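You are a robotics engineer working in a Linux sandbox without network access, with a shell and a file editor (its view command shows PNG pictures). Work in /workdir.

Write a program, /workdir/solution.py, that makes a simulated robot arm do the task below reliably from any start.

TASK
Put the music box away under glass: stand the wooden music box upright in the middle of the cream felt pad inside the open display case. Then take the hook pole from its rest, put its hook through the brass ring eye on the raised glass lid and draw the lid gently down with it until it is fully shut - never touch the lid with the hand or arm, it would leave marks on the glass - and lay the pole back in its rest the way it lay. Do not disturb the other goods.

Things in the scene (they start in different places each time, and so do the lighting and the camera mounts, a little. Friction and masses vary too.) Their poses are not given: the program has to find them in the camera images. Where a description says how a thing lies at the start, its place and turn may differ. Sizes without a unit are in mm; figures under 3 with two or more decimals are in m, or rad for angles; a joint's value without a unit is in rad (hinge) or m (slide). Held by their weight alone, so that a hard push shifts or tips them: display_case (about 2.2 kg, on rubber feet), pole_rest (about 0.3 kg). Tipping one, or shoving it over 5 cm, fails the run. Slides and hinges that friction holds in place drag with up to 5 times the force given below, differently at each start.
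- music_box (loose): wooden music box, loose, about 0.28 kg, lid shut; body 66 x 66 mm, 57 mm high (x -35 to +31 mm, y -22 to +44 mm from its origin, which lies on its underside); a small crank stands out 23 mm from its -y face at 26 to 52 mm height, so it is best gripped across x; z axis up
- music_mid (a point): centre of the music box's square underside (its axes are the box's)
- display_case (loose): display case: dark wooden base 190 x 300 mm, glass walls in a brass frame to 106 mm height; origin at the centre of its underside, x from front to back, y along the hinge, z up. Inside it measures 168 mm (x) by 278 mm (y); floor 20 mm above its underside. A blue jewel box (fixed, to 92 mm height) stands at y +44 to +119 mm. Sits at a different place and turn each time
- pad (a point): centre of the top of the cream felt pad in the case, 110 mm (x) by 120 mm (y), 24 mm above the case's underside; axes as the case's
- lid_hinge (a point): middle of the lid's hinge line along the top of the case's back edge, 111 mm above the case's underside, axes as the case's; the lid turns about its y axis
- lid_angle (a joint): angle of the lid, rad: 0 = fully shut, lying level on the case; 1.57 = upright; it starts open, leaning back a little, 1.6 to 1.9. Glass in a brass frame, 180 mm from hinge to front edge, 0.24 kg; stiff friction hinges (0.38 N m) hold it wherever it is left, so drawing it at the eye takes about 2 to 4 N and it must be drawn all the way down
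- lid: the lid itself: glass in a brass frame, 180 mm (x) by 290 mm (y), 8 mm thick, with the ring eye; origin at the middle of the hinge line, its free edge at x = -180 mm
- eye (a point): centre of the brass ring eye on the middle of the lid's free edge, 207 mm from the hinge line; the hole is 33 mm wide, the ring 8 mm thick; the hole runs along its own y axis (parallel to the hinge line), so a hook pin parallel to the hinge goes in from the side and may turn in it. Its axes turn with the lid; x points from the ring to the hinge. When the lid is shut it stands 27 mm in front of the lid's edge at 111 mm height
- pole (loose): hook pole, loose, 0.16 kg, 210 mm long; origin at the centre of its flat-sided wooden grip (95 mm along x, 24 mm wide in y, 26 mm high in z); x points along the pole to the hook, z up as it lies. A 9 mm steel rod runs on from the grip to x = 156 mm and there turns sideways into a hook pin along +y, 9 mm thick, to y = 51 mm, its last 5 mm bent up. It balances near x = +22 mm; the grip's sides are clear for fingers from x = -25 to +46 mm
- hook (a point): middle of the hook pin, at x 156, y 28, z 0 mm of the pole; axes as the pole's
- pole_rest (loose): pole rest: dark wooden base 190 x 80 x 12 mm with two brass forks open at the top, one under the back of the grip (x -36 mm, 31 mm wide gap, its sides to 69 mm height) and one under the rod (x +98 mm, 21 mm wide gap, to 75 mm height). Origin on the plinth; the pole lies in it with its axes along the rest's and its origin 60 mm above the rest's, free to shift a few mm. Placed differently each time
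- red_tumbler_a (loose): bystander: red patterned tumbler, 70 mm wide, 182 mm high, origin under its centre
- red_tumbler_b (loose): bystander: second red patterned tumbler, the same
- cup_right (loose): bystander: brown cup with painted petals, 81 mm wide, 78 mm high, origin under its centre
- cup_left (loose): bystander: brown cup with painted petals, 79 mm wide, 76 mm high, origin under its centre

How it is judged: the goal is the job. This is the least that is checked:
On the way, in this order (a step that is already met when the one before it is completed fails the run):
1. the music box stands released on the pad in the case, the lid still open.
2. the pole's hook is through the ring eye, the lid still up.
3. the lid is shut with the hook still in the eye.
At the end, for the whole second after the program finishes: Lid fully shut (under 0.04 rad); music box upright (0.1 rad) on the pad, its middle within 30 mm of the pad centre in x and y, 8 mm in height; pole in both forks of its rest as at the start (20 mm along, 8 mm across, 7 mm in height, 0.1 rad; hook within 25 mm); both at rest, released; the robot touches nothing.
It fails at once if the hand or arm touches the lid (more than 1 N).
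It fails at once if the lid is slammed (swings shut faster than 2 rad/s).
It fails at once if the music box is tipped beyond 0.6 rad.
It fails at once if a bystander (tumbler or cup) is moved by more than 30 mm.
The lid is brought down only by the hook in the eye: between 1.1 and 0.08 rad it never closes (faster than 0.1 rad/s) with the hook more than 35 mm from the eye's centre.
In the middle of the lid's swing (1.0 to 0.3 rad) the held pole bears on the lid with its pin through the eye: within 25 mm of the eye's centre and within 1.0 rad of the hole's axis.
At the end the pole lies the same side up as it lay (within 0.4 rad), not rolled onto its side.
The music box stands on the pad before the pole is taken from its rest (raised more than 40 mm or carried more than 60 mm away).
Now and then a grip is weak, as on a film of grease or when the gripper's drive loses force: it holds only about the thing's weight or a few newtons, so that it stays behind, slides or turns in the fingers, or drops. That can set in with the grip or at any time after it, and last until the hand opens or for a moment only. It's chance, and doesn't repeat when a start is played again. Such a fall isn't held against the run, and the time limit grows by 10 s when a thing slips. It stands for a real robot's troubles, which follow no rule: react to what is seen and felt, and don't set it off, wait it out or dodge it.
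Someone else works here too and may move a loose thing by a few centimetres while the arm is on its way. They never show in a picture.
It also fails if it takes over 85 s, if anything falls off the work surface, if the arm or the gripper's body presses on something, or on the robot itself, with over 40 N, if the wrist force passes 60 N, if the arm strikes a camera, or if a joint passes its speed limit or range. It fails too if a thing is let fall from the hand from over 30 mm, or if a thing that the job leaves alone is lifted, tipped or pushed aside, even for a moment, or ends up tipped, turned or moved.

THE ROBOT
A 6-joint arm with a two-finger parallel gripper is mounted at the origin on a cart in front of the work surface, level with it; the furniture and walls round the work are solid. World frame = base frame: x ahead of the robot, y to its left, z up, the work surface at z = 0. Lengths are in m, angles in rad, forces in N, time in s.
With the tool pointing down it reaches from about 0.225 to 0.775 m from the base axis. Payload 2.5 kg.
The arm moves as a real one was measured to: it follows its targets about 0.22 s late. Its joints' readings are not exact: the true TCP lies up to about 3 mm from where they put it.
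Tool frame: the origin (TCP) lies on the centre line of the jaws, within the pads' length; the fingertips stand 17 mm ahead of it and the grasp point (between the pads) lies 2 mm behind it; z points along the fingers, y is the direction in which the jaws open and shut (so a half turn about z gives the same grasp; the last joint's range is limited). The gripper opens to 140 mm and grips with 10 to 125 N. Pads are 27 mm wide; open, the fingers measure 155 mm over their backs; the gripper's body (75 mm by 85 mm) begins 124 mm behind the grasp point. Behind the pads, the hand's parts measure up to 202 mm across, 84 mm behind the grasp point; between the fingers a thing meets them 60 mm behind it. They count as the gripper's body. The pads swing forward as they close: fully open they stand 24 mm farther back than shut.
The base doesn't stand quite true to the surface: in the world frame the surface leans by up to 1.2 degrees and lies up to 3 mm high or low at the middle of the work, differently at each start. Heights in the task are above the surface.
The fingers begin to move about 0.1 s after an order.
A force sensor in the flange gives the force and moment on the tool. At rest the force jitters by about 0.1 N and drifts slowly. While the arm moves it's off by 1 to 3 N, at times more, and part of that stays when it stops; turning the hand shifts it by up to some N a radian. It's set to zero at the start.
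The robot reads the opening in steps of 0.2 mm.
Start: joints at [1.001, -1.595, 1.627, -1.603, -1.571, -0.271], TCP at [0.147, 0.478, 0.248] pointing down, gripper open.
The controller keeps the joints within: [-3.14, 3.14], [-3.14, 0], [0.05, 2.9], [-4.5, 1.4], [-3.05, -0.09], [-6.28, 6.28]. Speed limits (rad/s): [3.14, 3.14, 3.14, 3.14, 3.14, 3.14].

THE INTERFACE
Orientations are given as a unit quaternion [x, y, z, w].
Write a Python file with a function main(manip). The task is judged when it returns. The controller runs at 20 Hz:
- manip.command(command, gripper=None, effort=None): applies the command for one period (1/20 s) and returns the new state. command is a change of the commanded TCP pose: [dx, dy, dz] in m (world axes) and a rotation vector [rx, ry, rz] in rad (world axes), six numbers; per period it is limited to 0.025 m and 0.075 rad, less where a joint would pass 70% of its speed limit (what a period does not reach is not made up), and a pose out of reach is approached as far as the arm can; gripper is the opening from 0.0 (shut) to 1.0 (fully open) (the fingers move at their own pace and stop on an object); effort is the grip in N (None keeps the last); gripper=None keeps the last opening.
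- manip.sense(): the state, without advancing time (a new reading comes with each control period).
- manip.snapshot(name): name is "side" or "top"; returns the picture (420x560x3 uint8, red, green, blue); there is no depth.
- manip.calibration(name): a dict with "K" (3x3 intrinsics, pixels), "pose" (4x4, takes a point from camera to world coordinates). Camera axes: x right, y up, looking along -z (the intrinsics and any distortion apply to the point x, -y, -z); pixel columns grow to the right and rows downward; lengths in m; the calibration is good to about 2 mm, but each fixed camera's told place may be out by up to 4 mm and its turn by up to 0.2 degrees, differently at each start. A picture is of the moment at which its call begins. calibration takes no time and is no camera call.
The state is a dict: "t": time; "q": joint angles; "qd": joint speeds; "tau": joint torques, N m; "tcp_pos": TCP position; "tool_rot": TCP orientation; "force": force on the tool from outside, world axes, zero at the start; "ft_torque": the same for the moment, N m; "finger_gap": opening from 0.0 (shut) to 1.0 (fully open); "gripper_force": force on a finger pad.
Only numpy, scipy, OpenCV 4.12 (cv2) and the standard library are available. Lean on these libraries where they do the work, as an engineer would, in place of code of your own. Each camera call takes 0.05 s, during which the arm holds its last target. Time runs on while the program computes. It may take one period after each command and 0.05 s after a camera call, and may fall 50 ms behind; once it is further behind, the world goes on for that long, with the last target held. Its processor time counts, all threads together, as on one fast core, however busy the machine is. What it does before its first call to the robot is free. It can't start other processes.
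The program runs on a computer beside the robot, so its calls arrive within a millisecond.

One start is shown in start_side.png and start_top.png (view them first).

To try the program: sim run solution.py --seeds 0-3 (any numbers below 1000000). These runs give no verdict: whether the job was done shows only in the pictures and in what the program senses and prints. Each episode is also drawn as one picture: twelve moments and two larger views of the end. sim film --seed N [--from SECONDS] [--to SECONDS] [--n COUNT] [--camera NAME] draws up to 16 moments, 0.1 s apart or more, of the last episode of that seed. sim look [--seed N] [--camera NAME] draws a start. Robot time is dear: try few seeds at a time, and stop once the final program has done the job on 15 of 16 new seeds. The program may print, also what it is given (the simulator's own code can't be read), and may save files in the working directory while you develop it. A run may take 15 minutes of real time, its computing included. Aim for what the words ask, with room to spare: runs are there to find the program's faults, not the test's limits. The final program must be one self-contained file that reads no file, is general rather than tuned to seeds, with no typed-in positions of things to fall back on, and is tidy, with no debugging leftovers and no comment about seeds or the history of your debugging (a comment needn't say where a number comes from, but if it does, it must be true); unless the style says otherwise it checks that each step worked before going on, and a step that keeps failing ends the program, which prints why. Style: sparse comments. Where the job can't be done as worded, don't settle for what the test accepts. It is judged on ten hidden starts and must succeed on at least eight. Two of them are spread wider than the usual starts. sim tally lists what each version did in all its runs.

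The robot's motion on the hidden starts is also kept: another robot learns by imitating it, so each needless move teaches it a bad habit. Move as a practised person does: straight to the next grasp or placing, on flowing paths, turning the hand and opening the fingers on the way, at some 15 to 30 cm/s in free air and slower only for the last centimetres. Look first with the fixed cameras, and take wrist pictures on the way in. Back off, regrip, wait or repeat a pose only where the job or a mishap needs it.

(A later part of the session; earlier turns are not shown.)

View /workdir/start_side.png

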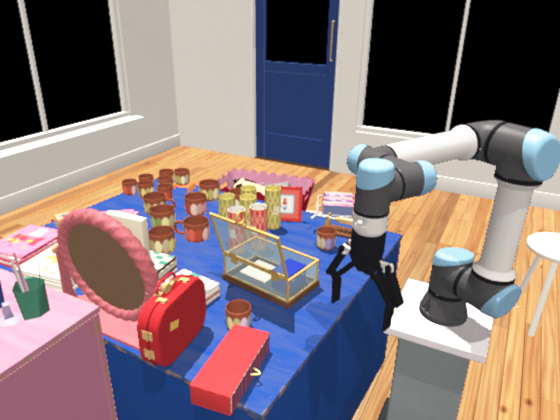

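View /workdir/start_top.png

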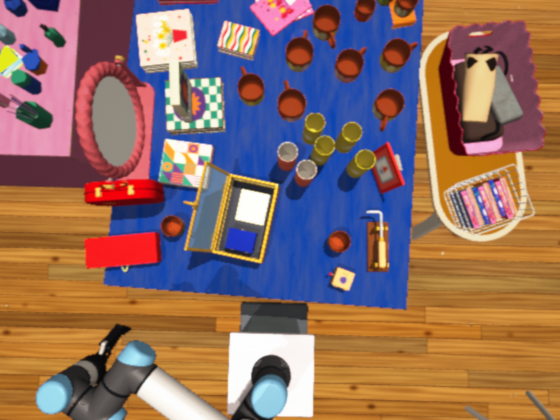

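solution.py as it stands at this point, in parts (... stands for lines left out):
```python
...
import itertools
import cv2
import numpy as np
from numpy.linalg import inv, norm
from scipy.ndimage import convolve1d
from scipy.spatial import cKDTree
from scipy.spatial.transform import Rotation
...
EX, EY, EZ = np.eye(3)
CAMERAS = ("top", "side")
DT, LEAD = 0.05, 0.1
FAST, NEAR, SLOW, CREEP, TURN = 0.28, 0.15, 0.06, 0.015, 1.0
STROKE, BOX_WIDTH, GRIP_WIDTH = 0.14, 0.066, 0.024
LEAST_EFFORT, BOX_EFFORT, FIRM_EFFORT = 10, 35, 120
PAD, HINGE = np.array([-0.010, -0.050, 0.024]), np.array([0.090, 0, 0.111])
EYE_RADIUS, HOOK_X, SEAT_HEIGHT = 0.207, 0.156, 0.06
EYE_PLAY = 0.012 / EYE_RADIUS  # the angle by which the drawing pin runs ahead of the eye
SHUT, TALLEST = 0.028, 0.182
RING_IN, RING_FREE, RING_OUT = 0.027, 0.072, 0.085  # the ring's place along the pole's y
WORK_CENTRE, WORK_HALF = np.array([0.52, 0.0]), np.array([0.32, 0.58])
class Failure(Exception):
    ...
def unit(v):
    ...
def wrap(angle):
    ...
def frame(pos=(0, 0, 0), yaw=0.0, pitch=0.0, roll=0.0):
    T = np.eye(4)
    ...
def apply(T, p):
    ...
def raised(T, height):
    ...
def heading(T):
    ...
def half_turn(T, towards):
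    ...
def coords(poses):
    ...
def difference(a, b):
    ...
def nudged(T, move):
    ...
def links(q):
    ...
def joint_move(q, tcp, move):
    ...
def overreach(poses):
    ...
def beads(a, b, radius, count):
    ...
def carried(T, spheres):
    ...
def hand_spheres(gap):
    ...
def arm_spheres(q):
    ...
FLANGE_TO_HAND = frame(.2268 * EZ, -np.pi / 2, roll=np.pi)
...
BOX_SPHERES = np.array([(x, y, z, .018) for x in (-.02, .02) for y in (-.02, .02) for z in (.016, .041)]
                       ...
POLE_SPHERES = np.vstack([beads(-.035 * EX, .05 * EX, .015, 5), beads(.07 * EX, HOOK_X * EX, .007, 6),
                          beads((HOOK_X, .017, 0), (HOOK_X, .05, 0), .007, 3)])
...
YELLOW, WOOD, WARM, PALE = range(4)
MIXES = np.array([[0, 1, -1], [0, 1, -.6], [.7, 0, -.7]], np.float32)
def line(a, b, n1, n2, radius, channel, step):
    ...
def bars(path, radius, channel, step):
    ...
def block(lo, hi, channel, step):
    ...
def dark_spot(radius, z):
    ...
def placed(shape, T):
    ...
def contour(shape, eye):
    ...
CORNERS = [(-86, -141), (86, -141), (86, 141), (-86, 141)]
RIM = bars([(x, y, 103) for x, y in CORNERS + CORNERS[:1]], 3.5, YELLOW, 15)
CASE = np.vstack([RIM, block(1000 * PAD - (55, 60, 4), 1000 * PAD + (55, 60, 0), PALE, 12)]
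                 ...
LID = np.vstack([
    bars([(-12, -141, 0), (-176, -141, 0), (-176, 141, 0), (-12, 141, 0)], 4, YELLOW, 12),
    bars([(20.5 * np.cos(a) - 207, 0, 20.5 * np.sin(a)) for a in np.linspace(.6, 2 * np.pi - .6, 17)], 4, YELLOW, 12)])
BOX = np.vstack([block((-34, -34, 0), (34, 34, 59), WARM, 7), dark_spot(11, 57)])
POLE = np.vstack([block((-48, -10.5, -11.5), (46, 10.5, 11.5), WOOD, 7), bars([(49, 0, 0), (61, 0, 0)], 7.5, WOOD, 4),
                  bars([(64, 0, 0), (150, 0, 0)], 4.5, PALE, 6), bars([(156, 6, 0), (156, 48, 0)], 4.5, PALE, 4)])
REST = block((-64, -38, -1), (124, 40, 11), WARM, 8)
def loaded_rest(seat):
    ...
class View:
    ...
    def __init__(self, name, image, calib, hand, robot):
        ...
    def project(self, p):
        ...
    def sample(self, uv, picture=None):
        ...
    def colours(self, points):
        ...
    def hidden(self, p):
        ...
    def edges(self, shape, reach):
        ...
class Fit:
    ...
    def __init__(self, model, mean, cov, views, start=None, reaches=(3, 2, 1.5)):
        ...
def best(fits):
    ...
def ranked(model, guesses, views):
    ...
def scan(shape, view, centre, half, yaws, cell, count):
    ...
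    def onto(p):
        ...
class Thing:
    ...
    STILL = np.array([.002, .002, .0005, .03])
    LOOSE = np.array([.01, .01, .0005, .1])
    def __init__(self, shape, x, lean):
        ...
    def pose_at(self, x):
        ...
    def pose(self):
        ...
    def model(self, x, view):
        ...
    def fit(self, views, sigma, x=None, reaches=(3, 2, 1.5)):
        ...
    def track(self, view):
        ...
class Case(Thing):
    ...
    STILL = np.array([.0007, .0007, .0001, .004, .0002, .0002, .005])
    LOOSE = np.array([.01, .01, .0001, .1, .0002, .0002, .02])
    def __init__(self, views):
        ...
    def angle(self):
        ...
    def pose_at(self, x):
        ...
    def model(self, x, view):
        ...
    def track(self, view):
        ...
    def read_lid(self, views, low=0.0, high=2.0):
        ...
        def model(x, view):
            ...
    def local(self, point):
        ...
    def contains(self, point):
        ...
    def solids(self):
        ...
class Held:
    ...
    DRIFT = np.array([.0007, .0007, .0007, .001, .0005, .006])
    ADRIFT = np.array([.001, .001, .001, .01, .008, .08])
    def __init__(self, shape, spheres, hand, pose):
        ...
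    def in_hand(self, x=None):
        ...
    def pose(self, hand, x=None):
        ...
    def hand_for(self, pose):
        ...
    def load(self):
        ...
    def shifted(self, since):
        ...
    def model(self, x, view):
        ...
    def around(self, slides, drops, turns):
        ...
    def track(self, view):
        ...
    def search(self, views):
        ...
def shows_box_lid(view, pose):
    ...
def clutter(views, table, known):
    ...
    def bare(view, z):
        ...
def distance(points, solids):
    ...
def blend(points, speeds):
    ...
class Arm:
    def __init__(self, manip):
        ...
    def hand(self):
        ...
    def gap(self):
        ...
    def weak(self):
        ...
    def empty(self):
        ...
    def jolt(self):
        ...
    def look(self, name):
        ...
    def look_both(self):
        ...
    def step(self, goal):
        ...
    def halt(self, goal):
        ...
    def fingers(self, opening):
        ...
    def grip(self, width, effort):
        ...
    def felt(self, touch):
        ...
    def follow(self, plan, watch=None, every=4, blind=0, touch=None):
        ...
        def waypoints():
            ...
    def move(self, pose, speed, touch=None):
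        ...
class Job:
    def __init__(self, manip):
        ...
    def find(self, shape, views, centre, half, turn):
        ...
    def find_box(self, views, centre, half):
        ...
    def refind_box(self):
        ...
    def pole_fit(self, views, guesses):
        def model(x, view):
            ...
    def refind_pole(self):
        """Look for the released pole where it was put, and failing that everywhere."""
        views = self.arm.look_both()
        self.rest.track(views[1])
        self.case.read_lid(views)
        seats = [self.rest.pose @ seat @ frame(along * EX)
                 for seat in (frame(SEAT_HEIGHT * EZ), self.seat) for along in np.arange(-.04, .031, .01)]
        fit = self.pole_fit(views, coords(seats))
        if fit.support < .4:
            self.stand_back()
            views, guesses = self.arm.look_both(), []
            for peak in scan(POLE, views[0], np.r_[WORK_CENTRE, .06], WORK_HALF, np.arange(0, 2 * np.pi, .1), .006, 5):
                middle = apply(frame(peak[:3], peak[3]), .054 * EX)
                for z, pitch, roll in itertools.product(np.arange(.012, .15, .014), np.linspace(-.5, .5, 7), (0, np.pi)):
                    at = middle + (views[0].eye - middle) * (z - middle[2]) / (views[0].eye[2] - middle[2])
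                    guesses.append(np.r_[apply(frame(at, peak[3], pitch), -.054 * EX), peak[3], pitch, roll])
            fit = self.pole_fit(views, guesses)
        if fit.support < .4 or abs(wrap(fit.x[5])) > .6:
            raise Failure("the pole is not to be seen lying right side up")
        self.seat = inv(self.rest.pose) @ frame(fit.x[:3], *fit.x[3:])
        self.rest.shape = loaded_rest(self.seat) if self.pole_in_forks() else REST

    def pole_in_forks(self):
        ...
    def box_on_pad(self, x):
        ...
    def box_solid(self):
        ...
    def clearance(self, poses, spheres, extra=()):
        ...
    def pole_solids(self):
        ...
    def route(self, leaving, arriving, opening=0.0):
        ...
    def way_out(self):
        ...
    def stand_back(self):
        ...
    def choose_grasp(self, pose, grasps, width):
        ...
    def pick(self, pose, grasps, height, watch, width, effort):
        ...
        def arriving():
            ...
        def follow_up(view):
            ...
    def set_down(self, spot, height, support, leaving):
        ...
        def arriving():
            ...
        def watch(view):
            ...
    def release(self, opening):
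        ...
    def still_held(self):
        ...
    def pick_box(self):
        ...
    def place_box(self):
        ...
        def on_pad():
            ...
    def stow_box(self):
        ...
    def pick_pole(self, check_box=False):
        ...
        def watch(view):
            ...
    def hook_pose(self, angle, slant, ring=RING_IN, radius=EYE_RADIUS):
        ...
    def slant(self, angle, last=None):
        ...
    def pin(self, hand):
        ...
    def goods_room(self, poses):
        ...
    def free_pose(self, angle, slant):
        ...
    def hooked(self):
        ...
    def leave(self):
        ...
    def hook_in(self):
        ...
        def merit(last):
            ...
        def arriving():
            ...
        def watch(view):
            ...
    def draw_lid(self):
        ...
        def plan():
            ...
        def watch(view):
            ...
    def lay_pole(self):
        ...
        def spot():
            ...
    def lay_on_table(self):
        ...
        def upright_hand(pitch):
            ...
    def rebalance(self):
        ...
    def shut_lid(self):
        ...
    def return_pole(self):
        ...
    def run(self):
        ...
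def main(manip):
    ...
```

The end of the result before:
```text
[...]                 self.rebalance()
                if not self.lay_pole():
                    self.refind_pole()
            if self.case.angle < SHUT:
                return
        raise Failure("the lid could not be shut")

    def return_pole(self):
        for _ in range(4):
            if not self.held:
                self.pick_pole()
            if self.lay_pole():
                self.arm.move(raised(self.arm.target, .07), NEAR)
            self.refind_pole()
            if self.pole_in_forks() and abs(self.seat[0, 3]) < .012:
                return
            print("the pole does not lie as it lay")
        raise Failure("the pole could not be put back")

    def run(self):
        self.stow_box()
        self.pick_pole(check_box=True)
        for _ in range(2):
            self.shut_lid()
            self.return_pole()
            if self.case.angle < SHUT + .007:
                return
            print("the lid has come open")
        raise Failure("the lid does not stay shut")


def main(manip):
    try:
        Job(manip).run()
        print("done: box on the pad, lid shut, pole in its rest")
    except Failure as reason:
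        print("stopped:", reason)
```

```bash
cd /workdir && sed -n '834,918p' solution.py; awk 'length>120{print FILENAME": "FNR": "length}' solution.py; python3 -m pyflakes solution.py 2>&1 | head; python3 - <<'E'
import ast,re,collections
s=open('solution.py').read();t=ast.parse(s)
names=set()
for n in ast.walk(t):
    if isinstance(n,(ast.FunctionDef,ast.ClassDef)):names.add(n.name)
    if isinstance(n,ast.Name) and isinstance(n.ctx,ast.Store):names.add(n.id)
    if isinstance(n,ast.Attribute) and isinstance(n.ctx,ast.Store):names.add(n.attr)
print([n for n in names if len(re.findall(r'\b'+n+r'\b',s))<2])
E
sim tally
```

```text
        options = {}
        for rise, swerve, share in itertools.product((0, .03, .06, .1, .14, .2), (0, -.06, .06, -.12, .12), (.25, .03)):
            vias = np.array([a + (b - a) * k + np.r_[swerve * side, 0, 0, 0] for k in (share, 1 - share)])
            vias[:, 2] = np.maximum(vias[:, 2], min(a[2], b[2]) + rise)
            length = norm(np.diff([a, *vias, b], axis=0)[:, :3], axis=1).sum() + .1 * (.25 - share)
            options[vias.tobytes()] = length, vias
        chosen, least = None, np.inf
        for length, vias in sorted(options.values(), key=lambda o: o[0]):
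            if length > least:
                break
            legs = leaving + [(frame(v[:3], *v[3:]), FAST) for v in vias]
            whole = legs + arriving()
            points = coords([start] + [pose for pose, _ in whole])
            weights, knots = blend(points, np.array([speed for _, speed in whole]))
            path = weights[int(knots[len(leaving)]):int(knots[len(legs) + 1]) + 1:2] @ points
            need = np.min([c + .15 * norm(path[:, None, :3] - e[:3], axis=2) for c, e in zip(free, (a, b))], 0)
            poses = [frame(x[:3], *x[3:]) for x in path]
            room = self.clearance(poses, spheres, extra)
            short = max((np.minimum(need, .035) - room).max(), 0)
            overlap = max((np.minimum(need, .01) - room).max(), 0)
            cramped = max(.25 - norm(path[:, :2], axis=1).min(), 0)
            cost = length + 8 * short + 80 * overlap + 10 * (cramped + overreach(poses))
            if cost < least:
                chosen, least = legs, cost
        return lambda: chosen + arriving()

    def way_out(self):
        """Straight up until the fingers and their load are clear of what they are among."""
        hand = self.arm.target
        rise = (.15 if self.case.contains(hand[:3, 3]) else .1) - self.case.local(hand[:3, 3])[2]
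        return [(raised(hand, rise), NEAR + .05)] if rise > .005 else []

    def stand_back(self):
        """Up and towards the base, out of the top camera's way."""
        hand = self.arm.target
        back = frame(np.r_[unit(hand[:2, 3]) * .28, .22], heading(hand))
        self.arm.follow(self.route(self.way_out(), lambda: [(back, FAST)]))

    # ------------------------------------------------------------ picking and placing

    def choose_grasp(self, pose, grasps, width):
        """The first of grasps, each (opening, hand in the thing's frame), that has room; else the roomiest."""
        rated = []
        for opening, grasp in grasps:
            poses = [pose @ frame(h * EZ) @ grasp for h in (0, .02, .04, .08)]
            room = min(self.clearance(poses, hand_spheres(opening)).min(),
                       self.clearance(poses[:1], hand_spheres(width)).min() + .004)
            rated.append((room - .0002 * len(rated), opening, grasp))
            if room > .01:
                break
        room, opening, grasp = max(rated, key=lambda r: r[0])
        if room < -.012:
            raise Failure("there is no room for the fingers")
        return opening, grasp @ half_turn(pose @ grasp, self.arm.target)

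    def pick(self, pose, grasps, height, watch, width, effort):
        """Come down on the thing at pose() from height and grip it; None if it is gripped."""
        arm = self.arm

        def arriving():
            return [(pose() @ frame(h * EZ) @ grasp, v) for h, v in ((height, FAST), (.025, NEAR), (0, .1))]

        def follow_up(view):
            nonlocal opening, grasp
            reason = watch(view)
            if reason == "moved":
                opening, grasp = self.choose_grasp(pose(), grasps, width)
            if not leaving or norm(view.hand[:3, 3] - start) > .05:
                arm.opening = opening
            return reason

        for _ in range(4):
            opening, grasp = self.choose_grasp(pose(), grasps, width)
            leaving, start = self.way_out(), arm.target[:3, 3]
            if not leaving:
                arm.opening = opening
            reason = arm.follow(self.route(leaving, arriving, opening), follow_up, 5, 1, (2, EZ, 7))
            if reason != "moved":
                break
        if reason is None and not arm.grip(width, effort):
            return "nothing of the right width between the fingers"
        return reason

    def set_down(self, spot, height, support, leaving):
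        """Carry the held thing to spot() and lower it until it is felt to stand; None if it does."""
solution.py: 783: 121
['main']
versions 1-7: 82 runs
version 8, dev/fault.py: 1 runs, on seeds 11; peak wrist force 26 N, highest fall 114 mm, largest shift of a thing to be left alone 0 mm
version 9, dev/fault.py: 1 runs, on seeds 12; peak wrist force 13 N, highest fall 123 mm, largest shift of a thing to be left alone 3 mm
version 10, dev/fault.py: 1 runs, on seeds 11; peak wrist force 18 N, highest fall 0 mm, largest shift of a thing to be left alone 0 mm
version 11, dev/fault.py: 1 runs, on seeds 13; peak wrist force 16 N, highest fall 40 mm, largest shift of a thing to be left alone 0 mm
version 12, dev/fault.py: 1 runs, on seeds 14; peak wrist force 24 N, highest fall 51 mm, largest shift of a thing to be left alone 0 mm
version 13, dev/fault.py: 1 runs, on seeds 11; peak wrist force 18 N, highest fall 0 mm, largest shift of a thing to be left alone 0 mm
version 14, dev/fault.py: 1 runs, on seeds 14; peak wrist force 24 N, highest fall 0 mm, largest shift of a thing to be left alone 0 mm
version 15, dev/fault.py: 1 runs, on seeds 11; peak wrist force 18 N, highest fall 0 mm, largest shift of a thing to be left alone 0 mm
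version 16, dev/fault.py: 1 runs, on seeds 15; peak wrist force 18 N, highest fall 0 mm, largest shift of a thing to be left alone 0 mm
version 17, dev/fault.py: 1 runs, on seeds 16; peak wrist force 11 N, highest fall 0 mm, largest shift of a thing to be left alone 0 mm
version 18, dev/logged.py: 2 runs, on seeds 12,137; peak wrist force 70 N, highest fall 0 mm, largest shift of a thing to be left alone 0 mm
version 19, dev/logged.py: 2 runs, on seeds 12,137; peak wrist force 14 N, highest fall 0 mm, largest shift of a thing to be left alone 0 mm
The program as it stands hasn't run.
```

```bash
cd /workdir && python3 - <<'E'
s=open('solution.py').read()
a="""                for z, pitch, roll in itertools.product(np.arange(.012, .15, .014), np.linspace(-.5, .5, 7), (0, np.pi)):
"""
b="""                for z, pitch, roll in itertools.product(heights, np.linspace(-.5, .5, 7), (0, np.pi)):
"""
assert a in s
s=s.replace(a,b)
a="""            views, guesses = self.arm.look_both(), []
"""
assert s.count(a)==1
s=s.replace(a,"""            views, guesses, heights = self.arm.look_both(), [], np.arange(.012, .15, .014)
""")
open('solution.py','w').write(s)
E
cp solution.py dev/final_a.py; sim run solution.py --seeds 200-203
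```

```text
seed 200: ran (26.58 s, 0.98 s of it while the program computed)
  peaks (forces smoothed over 0.04 s; joint_speed as a share of its limit): {'wrist_N': 18.21, 'joint_speed': 0.46}
  printed:
    done: box on the pad, lid shut, pole in its rest
seed 201: ran (26.02 s, 0.97 s of it while the program computed)
  peaks (forces smoothed over 0.04 s; joint_speed as a share of its limit): {'wrist_N': 20.54, 'joint_speed': 0.48}
  printed:
    done: box on the pad, lid shut, pole in its rest
seed 202: ran (27.12 s, 0.92 s of it while the program computed)
  peaks (forces smoothed over 0.04 s; joint_speed as a share of its limit): {'wrist_N': 13.64, 'joint_speed': 0.47}
  printed:
    done: box on the pad, lid shut, pole in its rest
seed 203: ran (26.13 s, 1.03 s of it while the program computed)
  peaks (forces smoothed over 0.04 s; joint_speed as a share of its limit): {'wrist_N': 14.35, 'joint_speed': 0.47}; upsets: ['music_box was moved 23 mm at 3.5 s']
  printed:
    done: box on the pad, lid shut, pole in its rest
seed 200 drawn, picture: /workdir/pics/film_100_200.png
seed 201 drawn, picture: /workdir/pics/film_100_201.png
seed 202 drawn, picture: /workdir/pics/film_100_202.png
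seed 203 drawn, picture: /workdir/pics/film_100_203.png
4 run
```

View /workdir/pics/film_100_200.png

```bash
cd /workdir && python3 -c "
import cv2;print(cv2.imread('pics/film_100_200.png').shape)"
```

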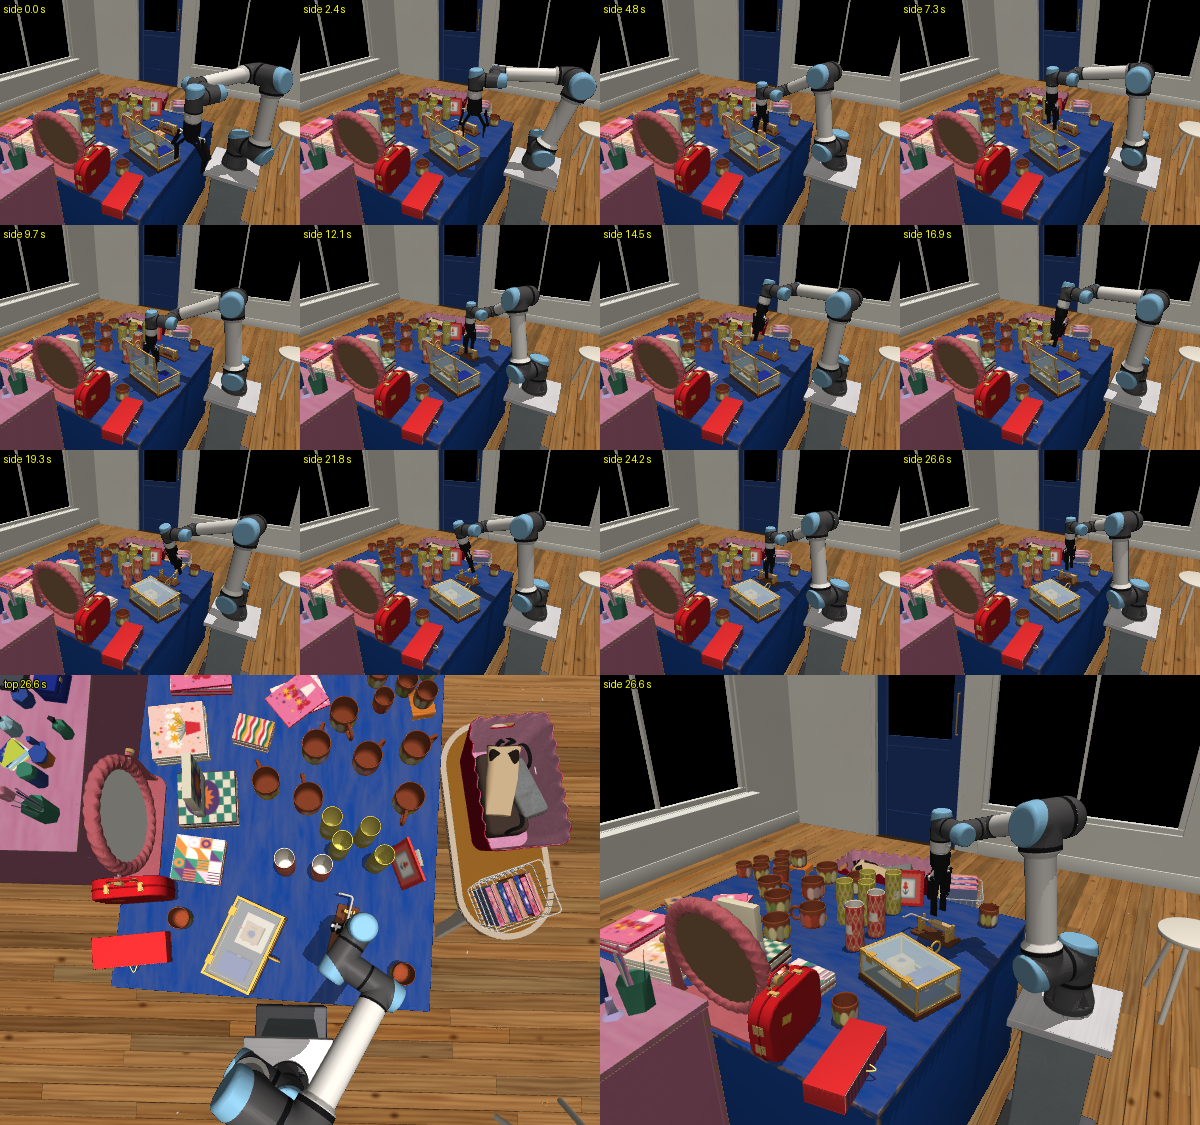

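```text
(1125, 1200, 3)
```

```bash
cd /workdir && sim run solution.py --seeds 204-209 | grep -v drawn
```

```text
seed 204: ran (25.82 s, 0.92 s of it while the program computed)
  peaks (forces smoothed over 0.04 s; joint_speed as a share of its limit): {'wrist_N': 16.66, 'joint_speed': 0.25}
  printed:
    done: box on the pad, lid shut, pole in its rest
seed 205: ran (27.46 s, 0.96 s of it while the program computed)
  peaks (forces smoothed over 0.04 s; joint_speed as a share of its limit): {'wrist_N': 18.44, 'joint_speed': 0.27}; upsets: ['music_box was moved 21 mm at 3.0 s']
  printed:
    done: box on the pad, lid shut, pole in its rest
seed 206: ran (26.87 s, 0.92 s of it while the program computed)
  peaks (forces smoothed over 0.04 s; joint_speed as a share of its limit): {'wrist_N': 12.06, 'joint_speed': 0.27}; upsets: ['music_box was moved 22 mm at 3.4 s']
  printed:
    done: box on the pad, lid shut, pole in its rest
seed 207: ran (26.13 s, 0.88 s of it while the program computed)
  peaks (forces smoothed over 0.04 s; joint_speed as a share of its limit): {'wrist_N': 14.36, 'joint_speed': 0.46}; upsets: ['music_box was moved 16 mm at 3.0 s']
  printed:
    done: box on the pad, lid shut, pole in its rest
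seed 208: ran (26.21 s, 0.96 s of it while the program computed)
  peaks (forces smoothed over 0.04 s; joint_speed as a share of its limit): {'wrist_N': 11.75, 'joint_speed': 0.25}
  printed:
    done: box on the pad, lid shut, pole in its rest
seed 209: ran (26.38 s, 0.88 s of it while the program computed)
  peaks (forces smoothed over 0.04 s; joint_speed as a share of its limit): {'wrist_N': 18.77, 'joint_speed': 0.28}
  printed:
    done: box on the pad, lid shut, pole in its rest
6 run
```

```bash
cd /workdir && sim run solution.py --seeds 210-215 | grep -v drawn; sim tally | tail -3
```

```text
seed 210: ran (24.96 s, 1.06 s of it while the program computed)
  peaks (forces smoothed over 0.04 s; joint_speed as a share of its limit): {'wrist_N': 12.85, 'joint_speed': 0.35}; upsets: ['music_box was moved 23 mm at 3.2 s']
  printed:
    done: box on the pad, lid shut, pole in its rest
seed 211: ran (27.24 s, 0.89 s of it while the program computed)
  peaks (forces smoothed over 0.04 s; joint_speed as a share of its limit): {'wrist_N': 13.48, 'joint_speed': 0.32}; upsets: ['music_box was moved 22 mm at 3.4 s']
  printed:
    done: box on the pad, lid shut, pole in its rest
seed 212: ran (26.0 s, 0.9 s of it while the program computed)
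  peaks (forces smoothed over 0.04 s; joint_speed as a share of its limit): {'wrist_N': 20.21, 'joint_speed': 0.39}
  printed:
    done: box on the pad, lid shut, pole in its rest
seed 213: ran (25.76 s, 0.91 s of it while the program computed)
  peaks (forces smoothed over 0.04 s; joint_speed as a share of its limit): {'wrist_N': 15.09, 'joint_speed': 0.36}
  printed:
    done: box on the pad, lid shut, pole in its rest
seed 214: ran (26.37 s, 0.92 s of it while the program computed)
  peaks (forces smoothed over 0.04 s; joint_speed as a share of its limit): {'wrist_N': 14.38, 'joint_speed': 0.46}; upsets: ['music_box was moved 24 mm at 3.0 s']
  printed:
    done: box on the pad, lid shut, pole in its rest
seed 215: ran (25.06 s, 0.96 s of it while the program computed)
  peaks (forces smoothed over 0.04 s; joint_speed as a share of its limit): {'wrist_N': 13.35, 'joint_speed': 0.25}; upsets: ['music_box was moved 25 mm at 2.7 s']
  printed:
    done: box on the pad, lid shut, pole in its rest
6 run
version 18, dev/logged.py: 2 runs, on seeds 12,137; peak wrist force 70 N, highest fall 0 mm, largest shift of a thing to be left alone 0 mm
version 19, dev/logged.py: 2 runs, on seeds 12,137; peak wrist force 14 N, highest fall 0 mm, largest shift of a thing to be left alone 0 mm
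version 20, solution.py as it stands: 16 runs, on seeds 200-215; peak wrist force 20 N, highest fall 0 mm, largest shift of a thing to be left alone 0 mm
```

```bash
cd /workdir && python3 - <<'E'
import cv2,glob,numpy as np
for name,seeds in (('a',range(200,208)),('b',range(208,216))):
    tiles=[]
    for s in seeds:
        im=cv2.imread(sorted(glob.glob(f'pics/film_*_{s}.png'))[-1])
        top=cv2.resize(im[675+150:675+350,170:450],None,fx=1.6,fy=1.6,interpolation=cv2.INTER_CUBIC)
        side=cv2.resize(im[675+180:675+380,780:1060],None,fx=1.6,fy=1.6,interpolation=cv2.INTER_CUBIC)
        t=np.hstack([top,side]);cv2.putText(t,str(s),(5,22),0,.8,(0,255,255),2);tiles.append(t)
    cv2.imwrite(f'/tmp/end_{name}.png',np.vstack([np.hstack(tiles[i:i+2]) for i in range(0,8,2)]))
E
```

View /tmp/end_a.png

View /tmp/end_b.png

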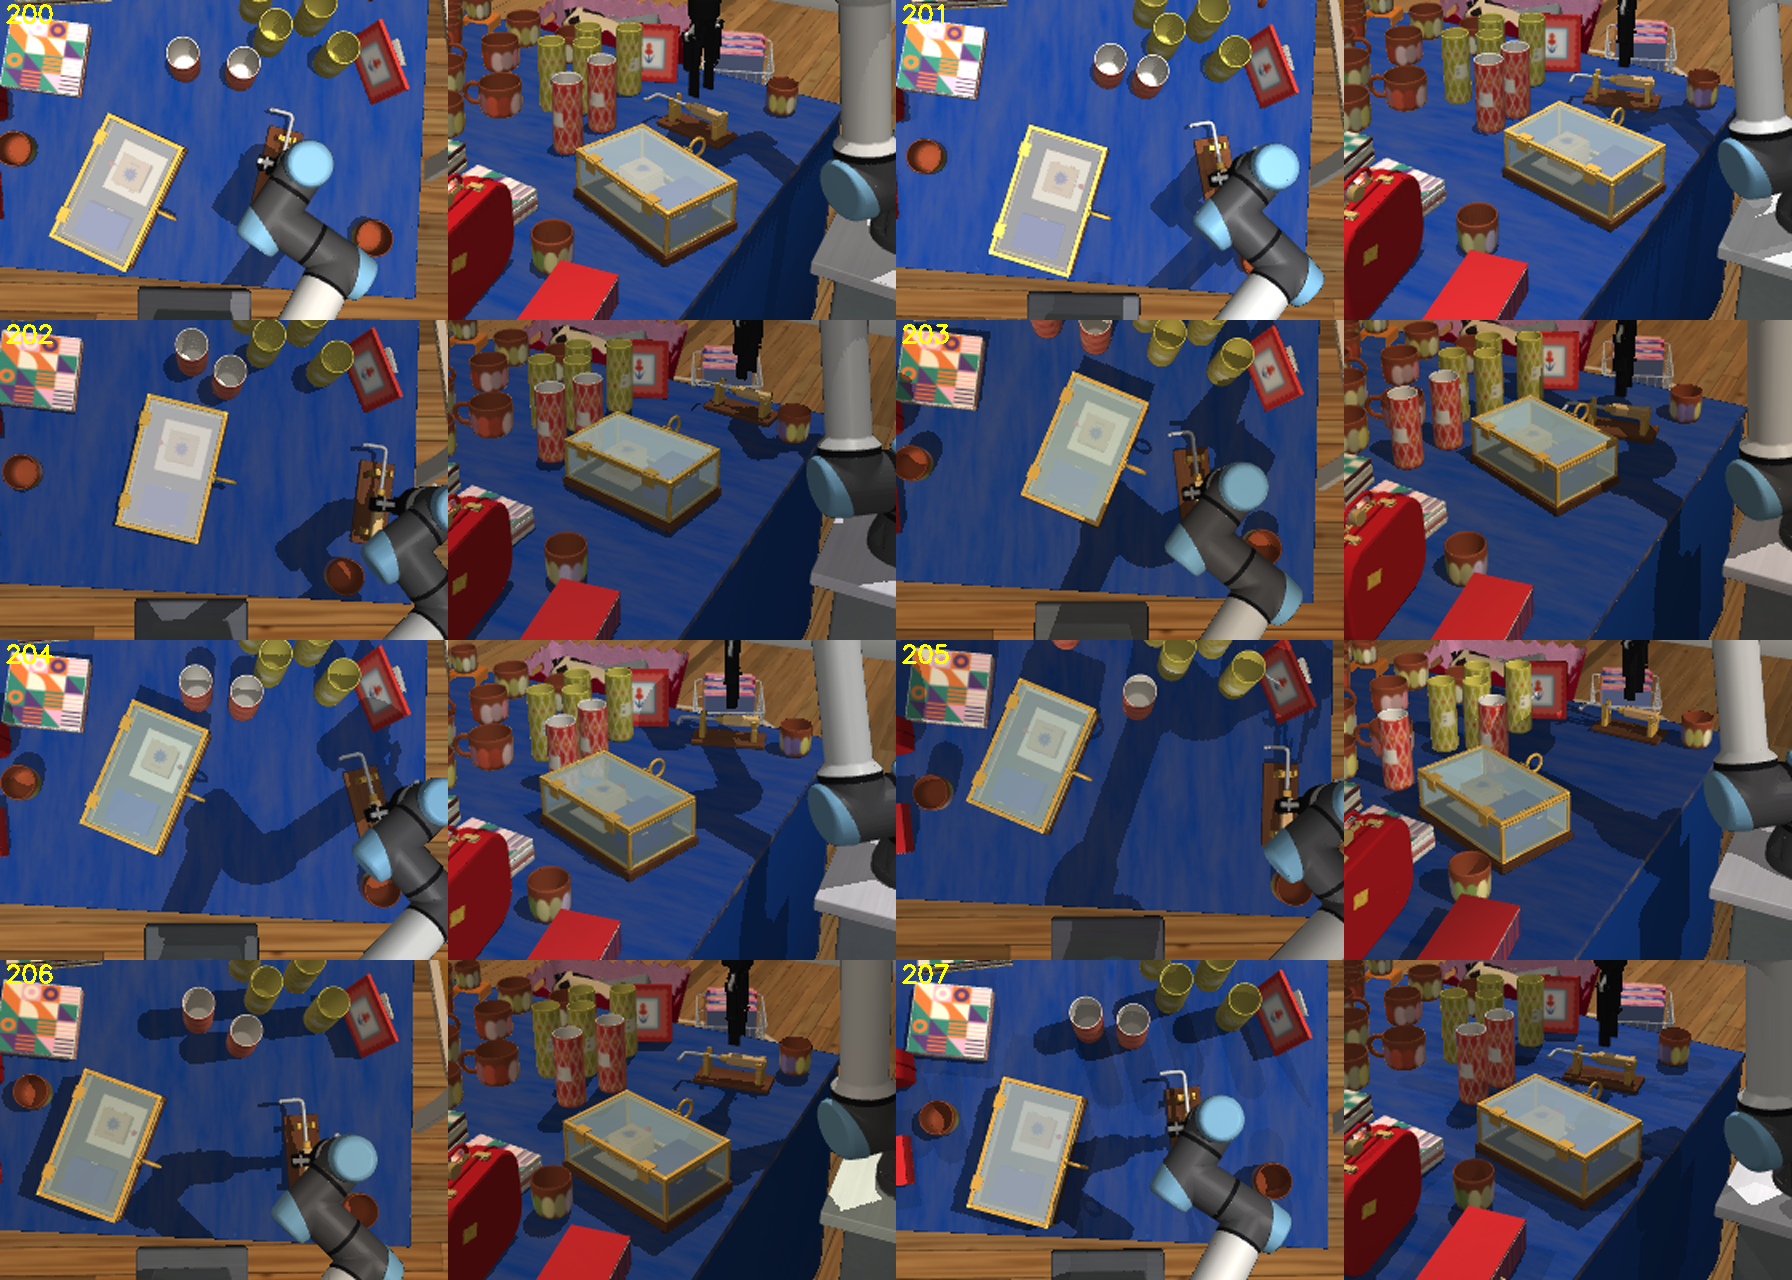

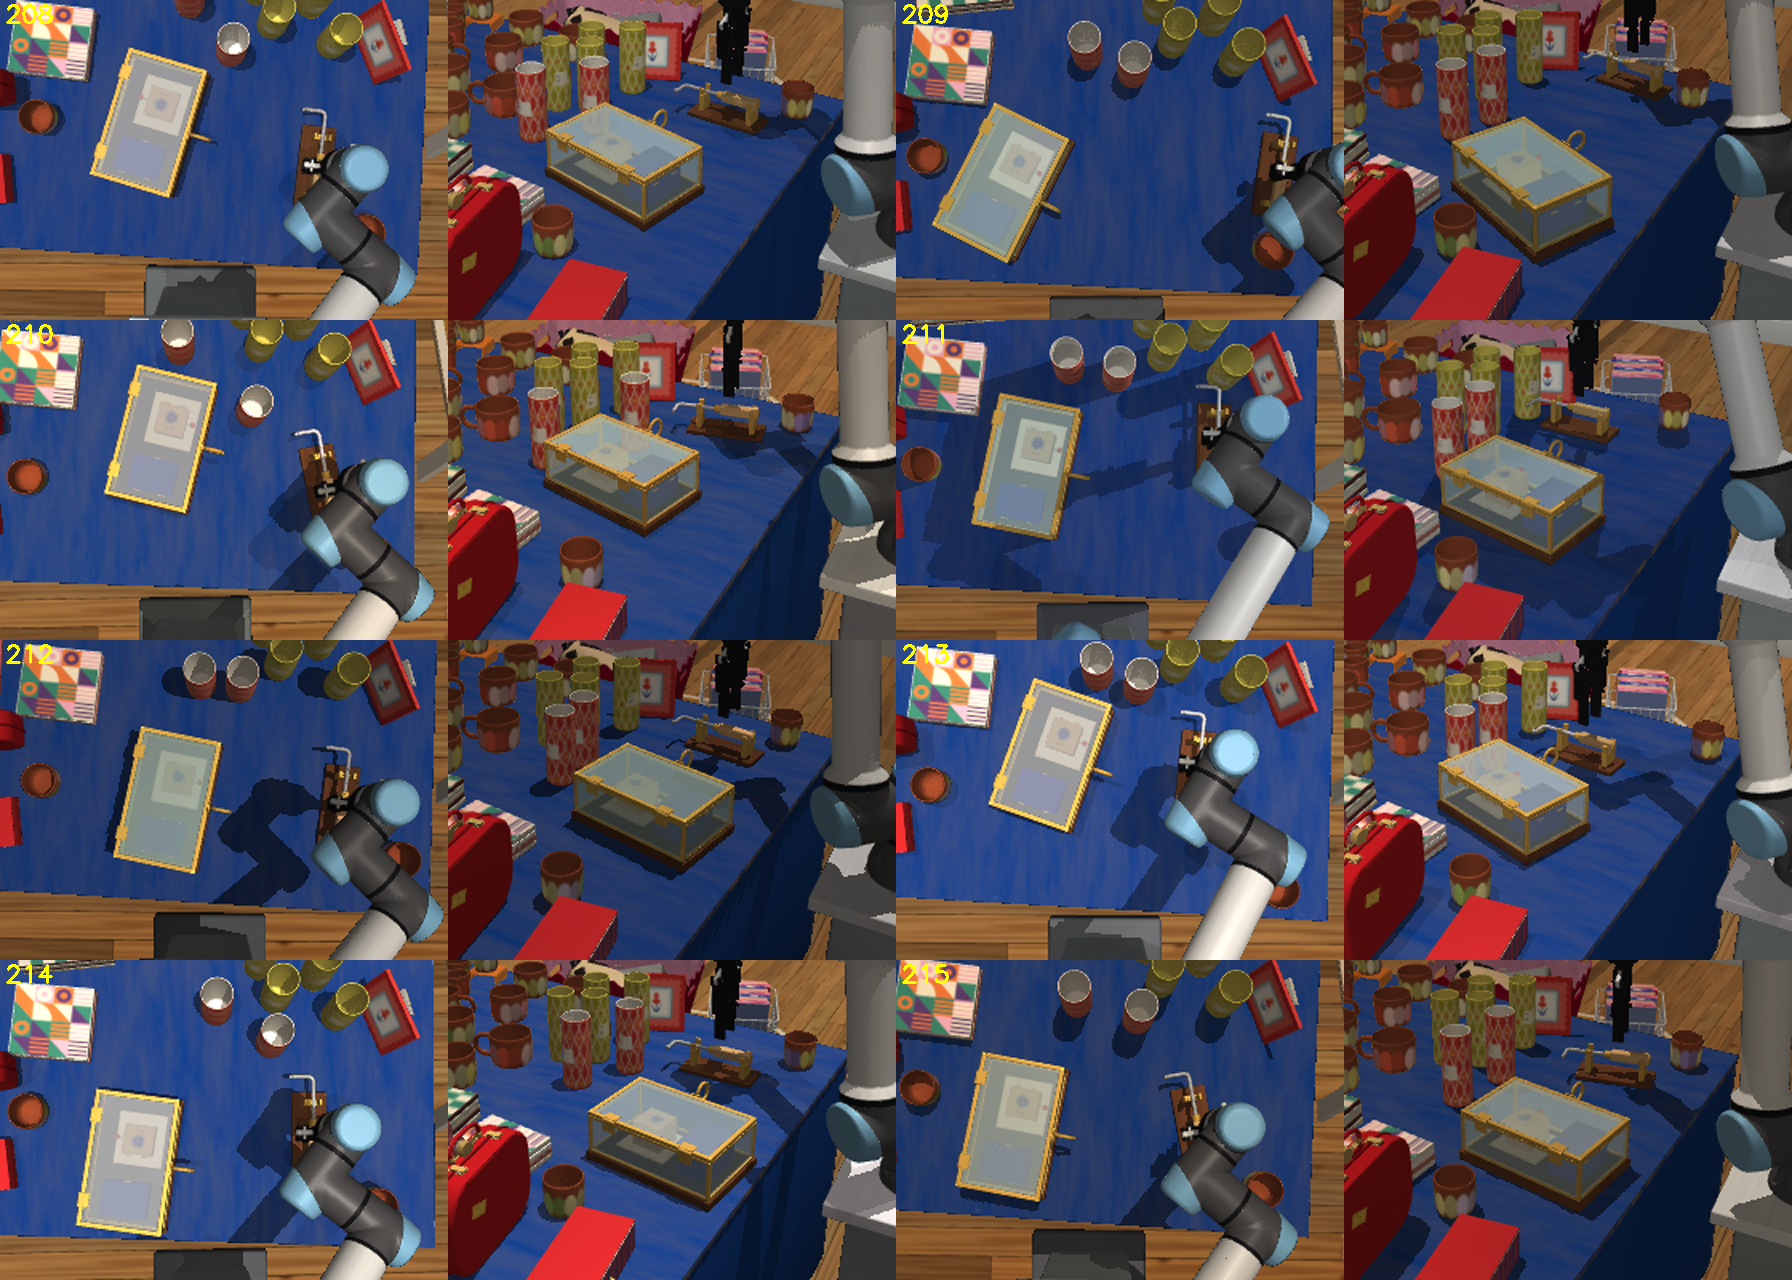

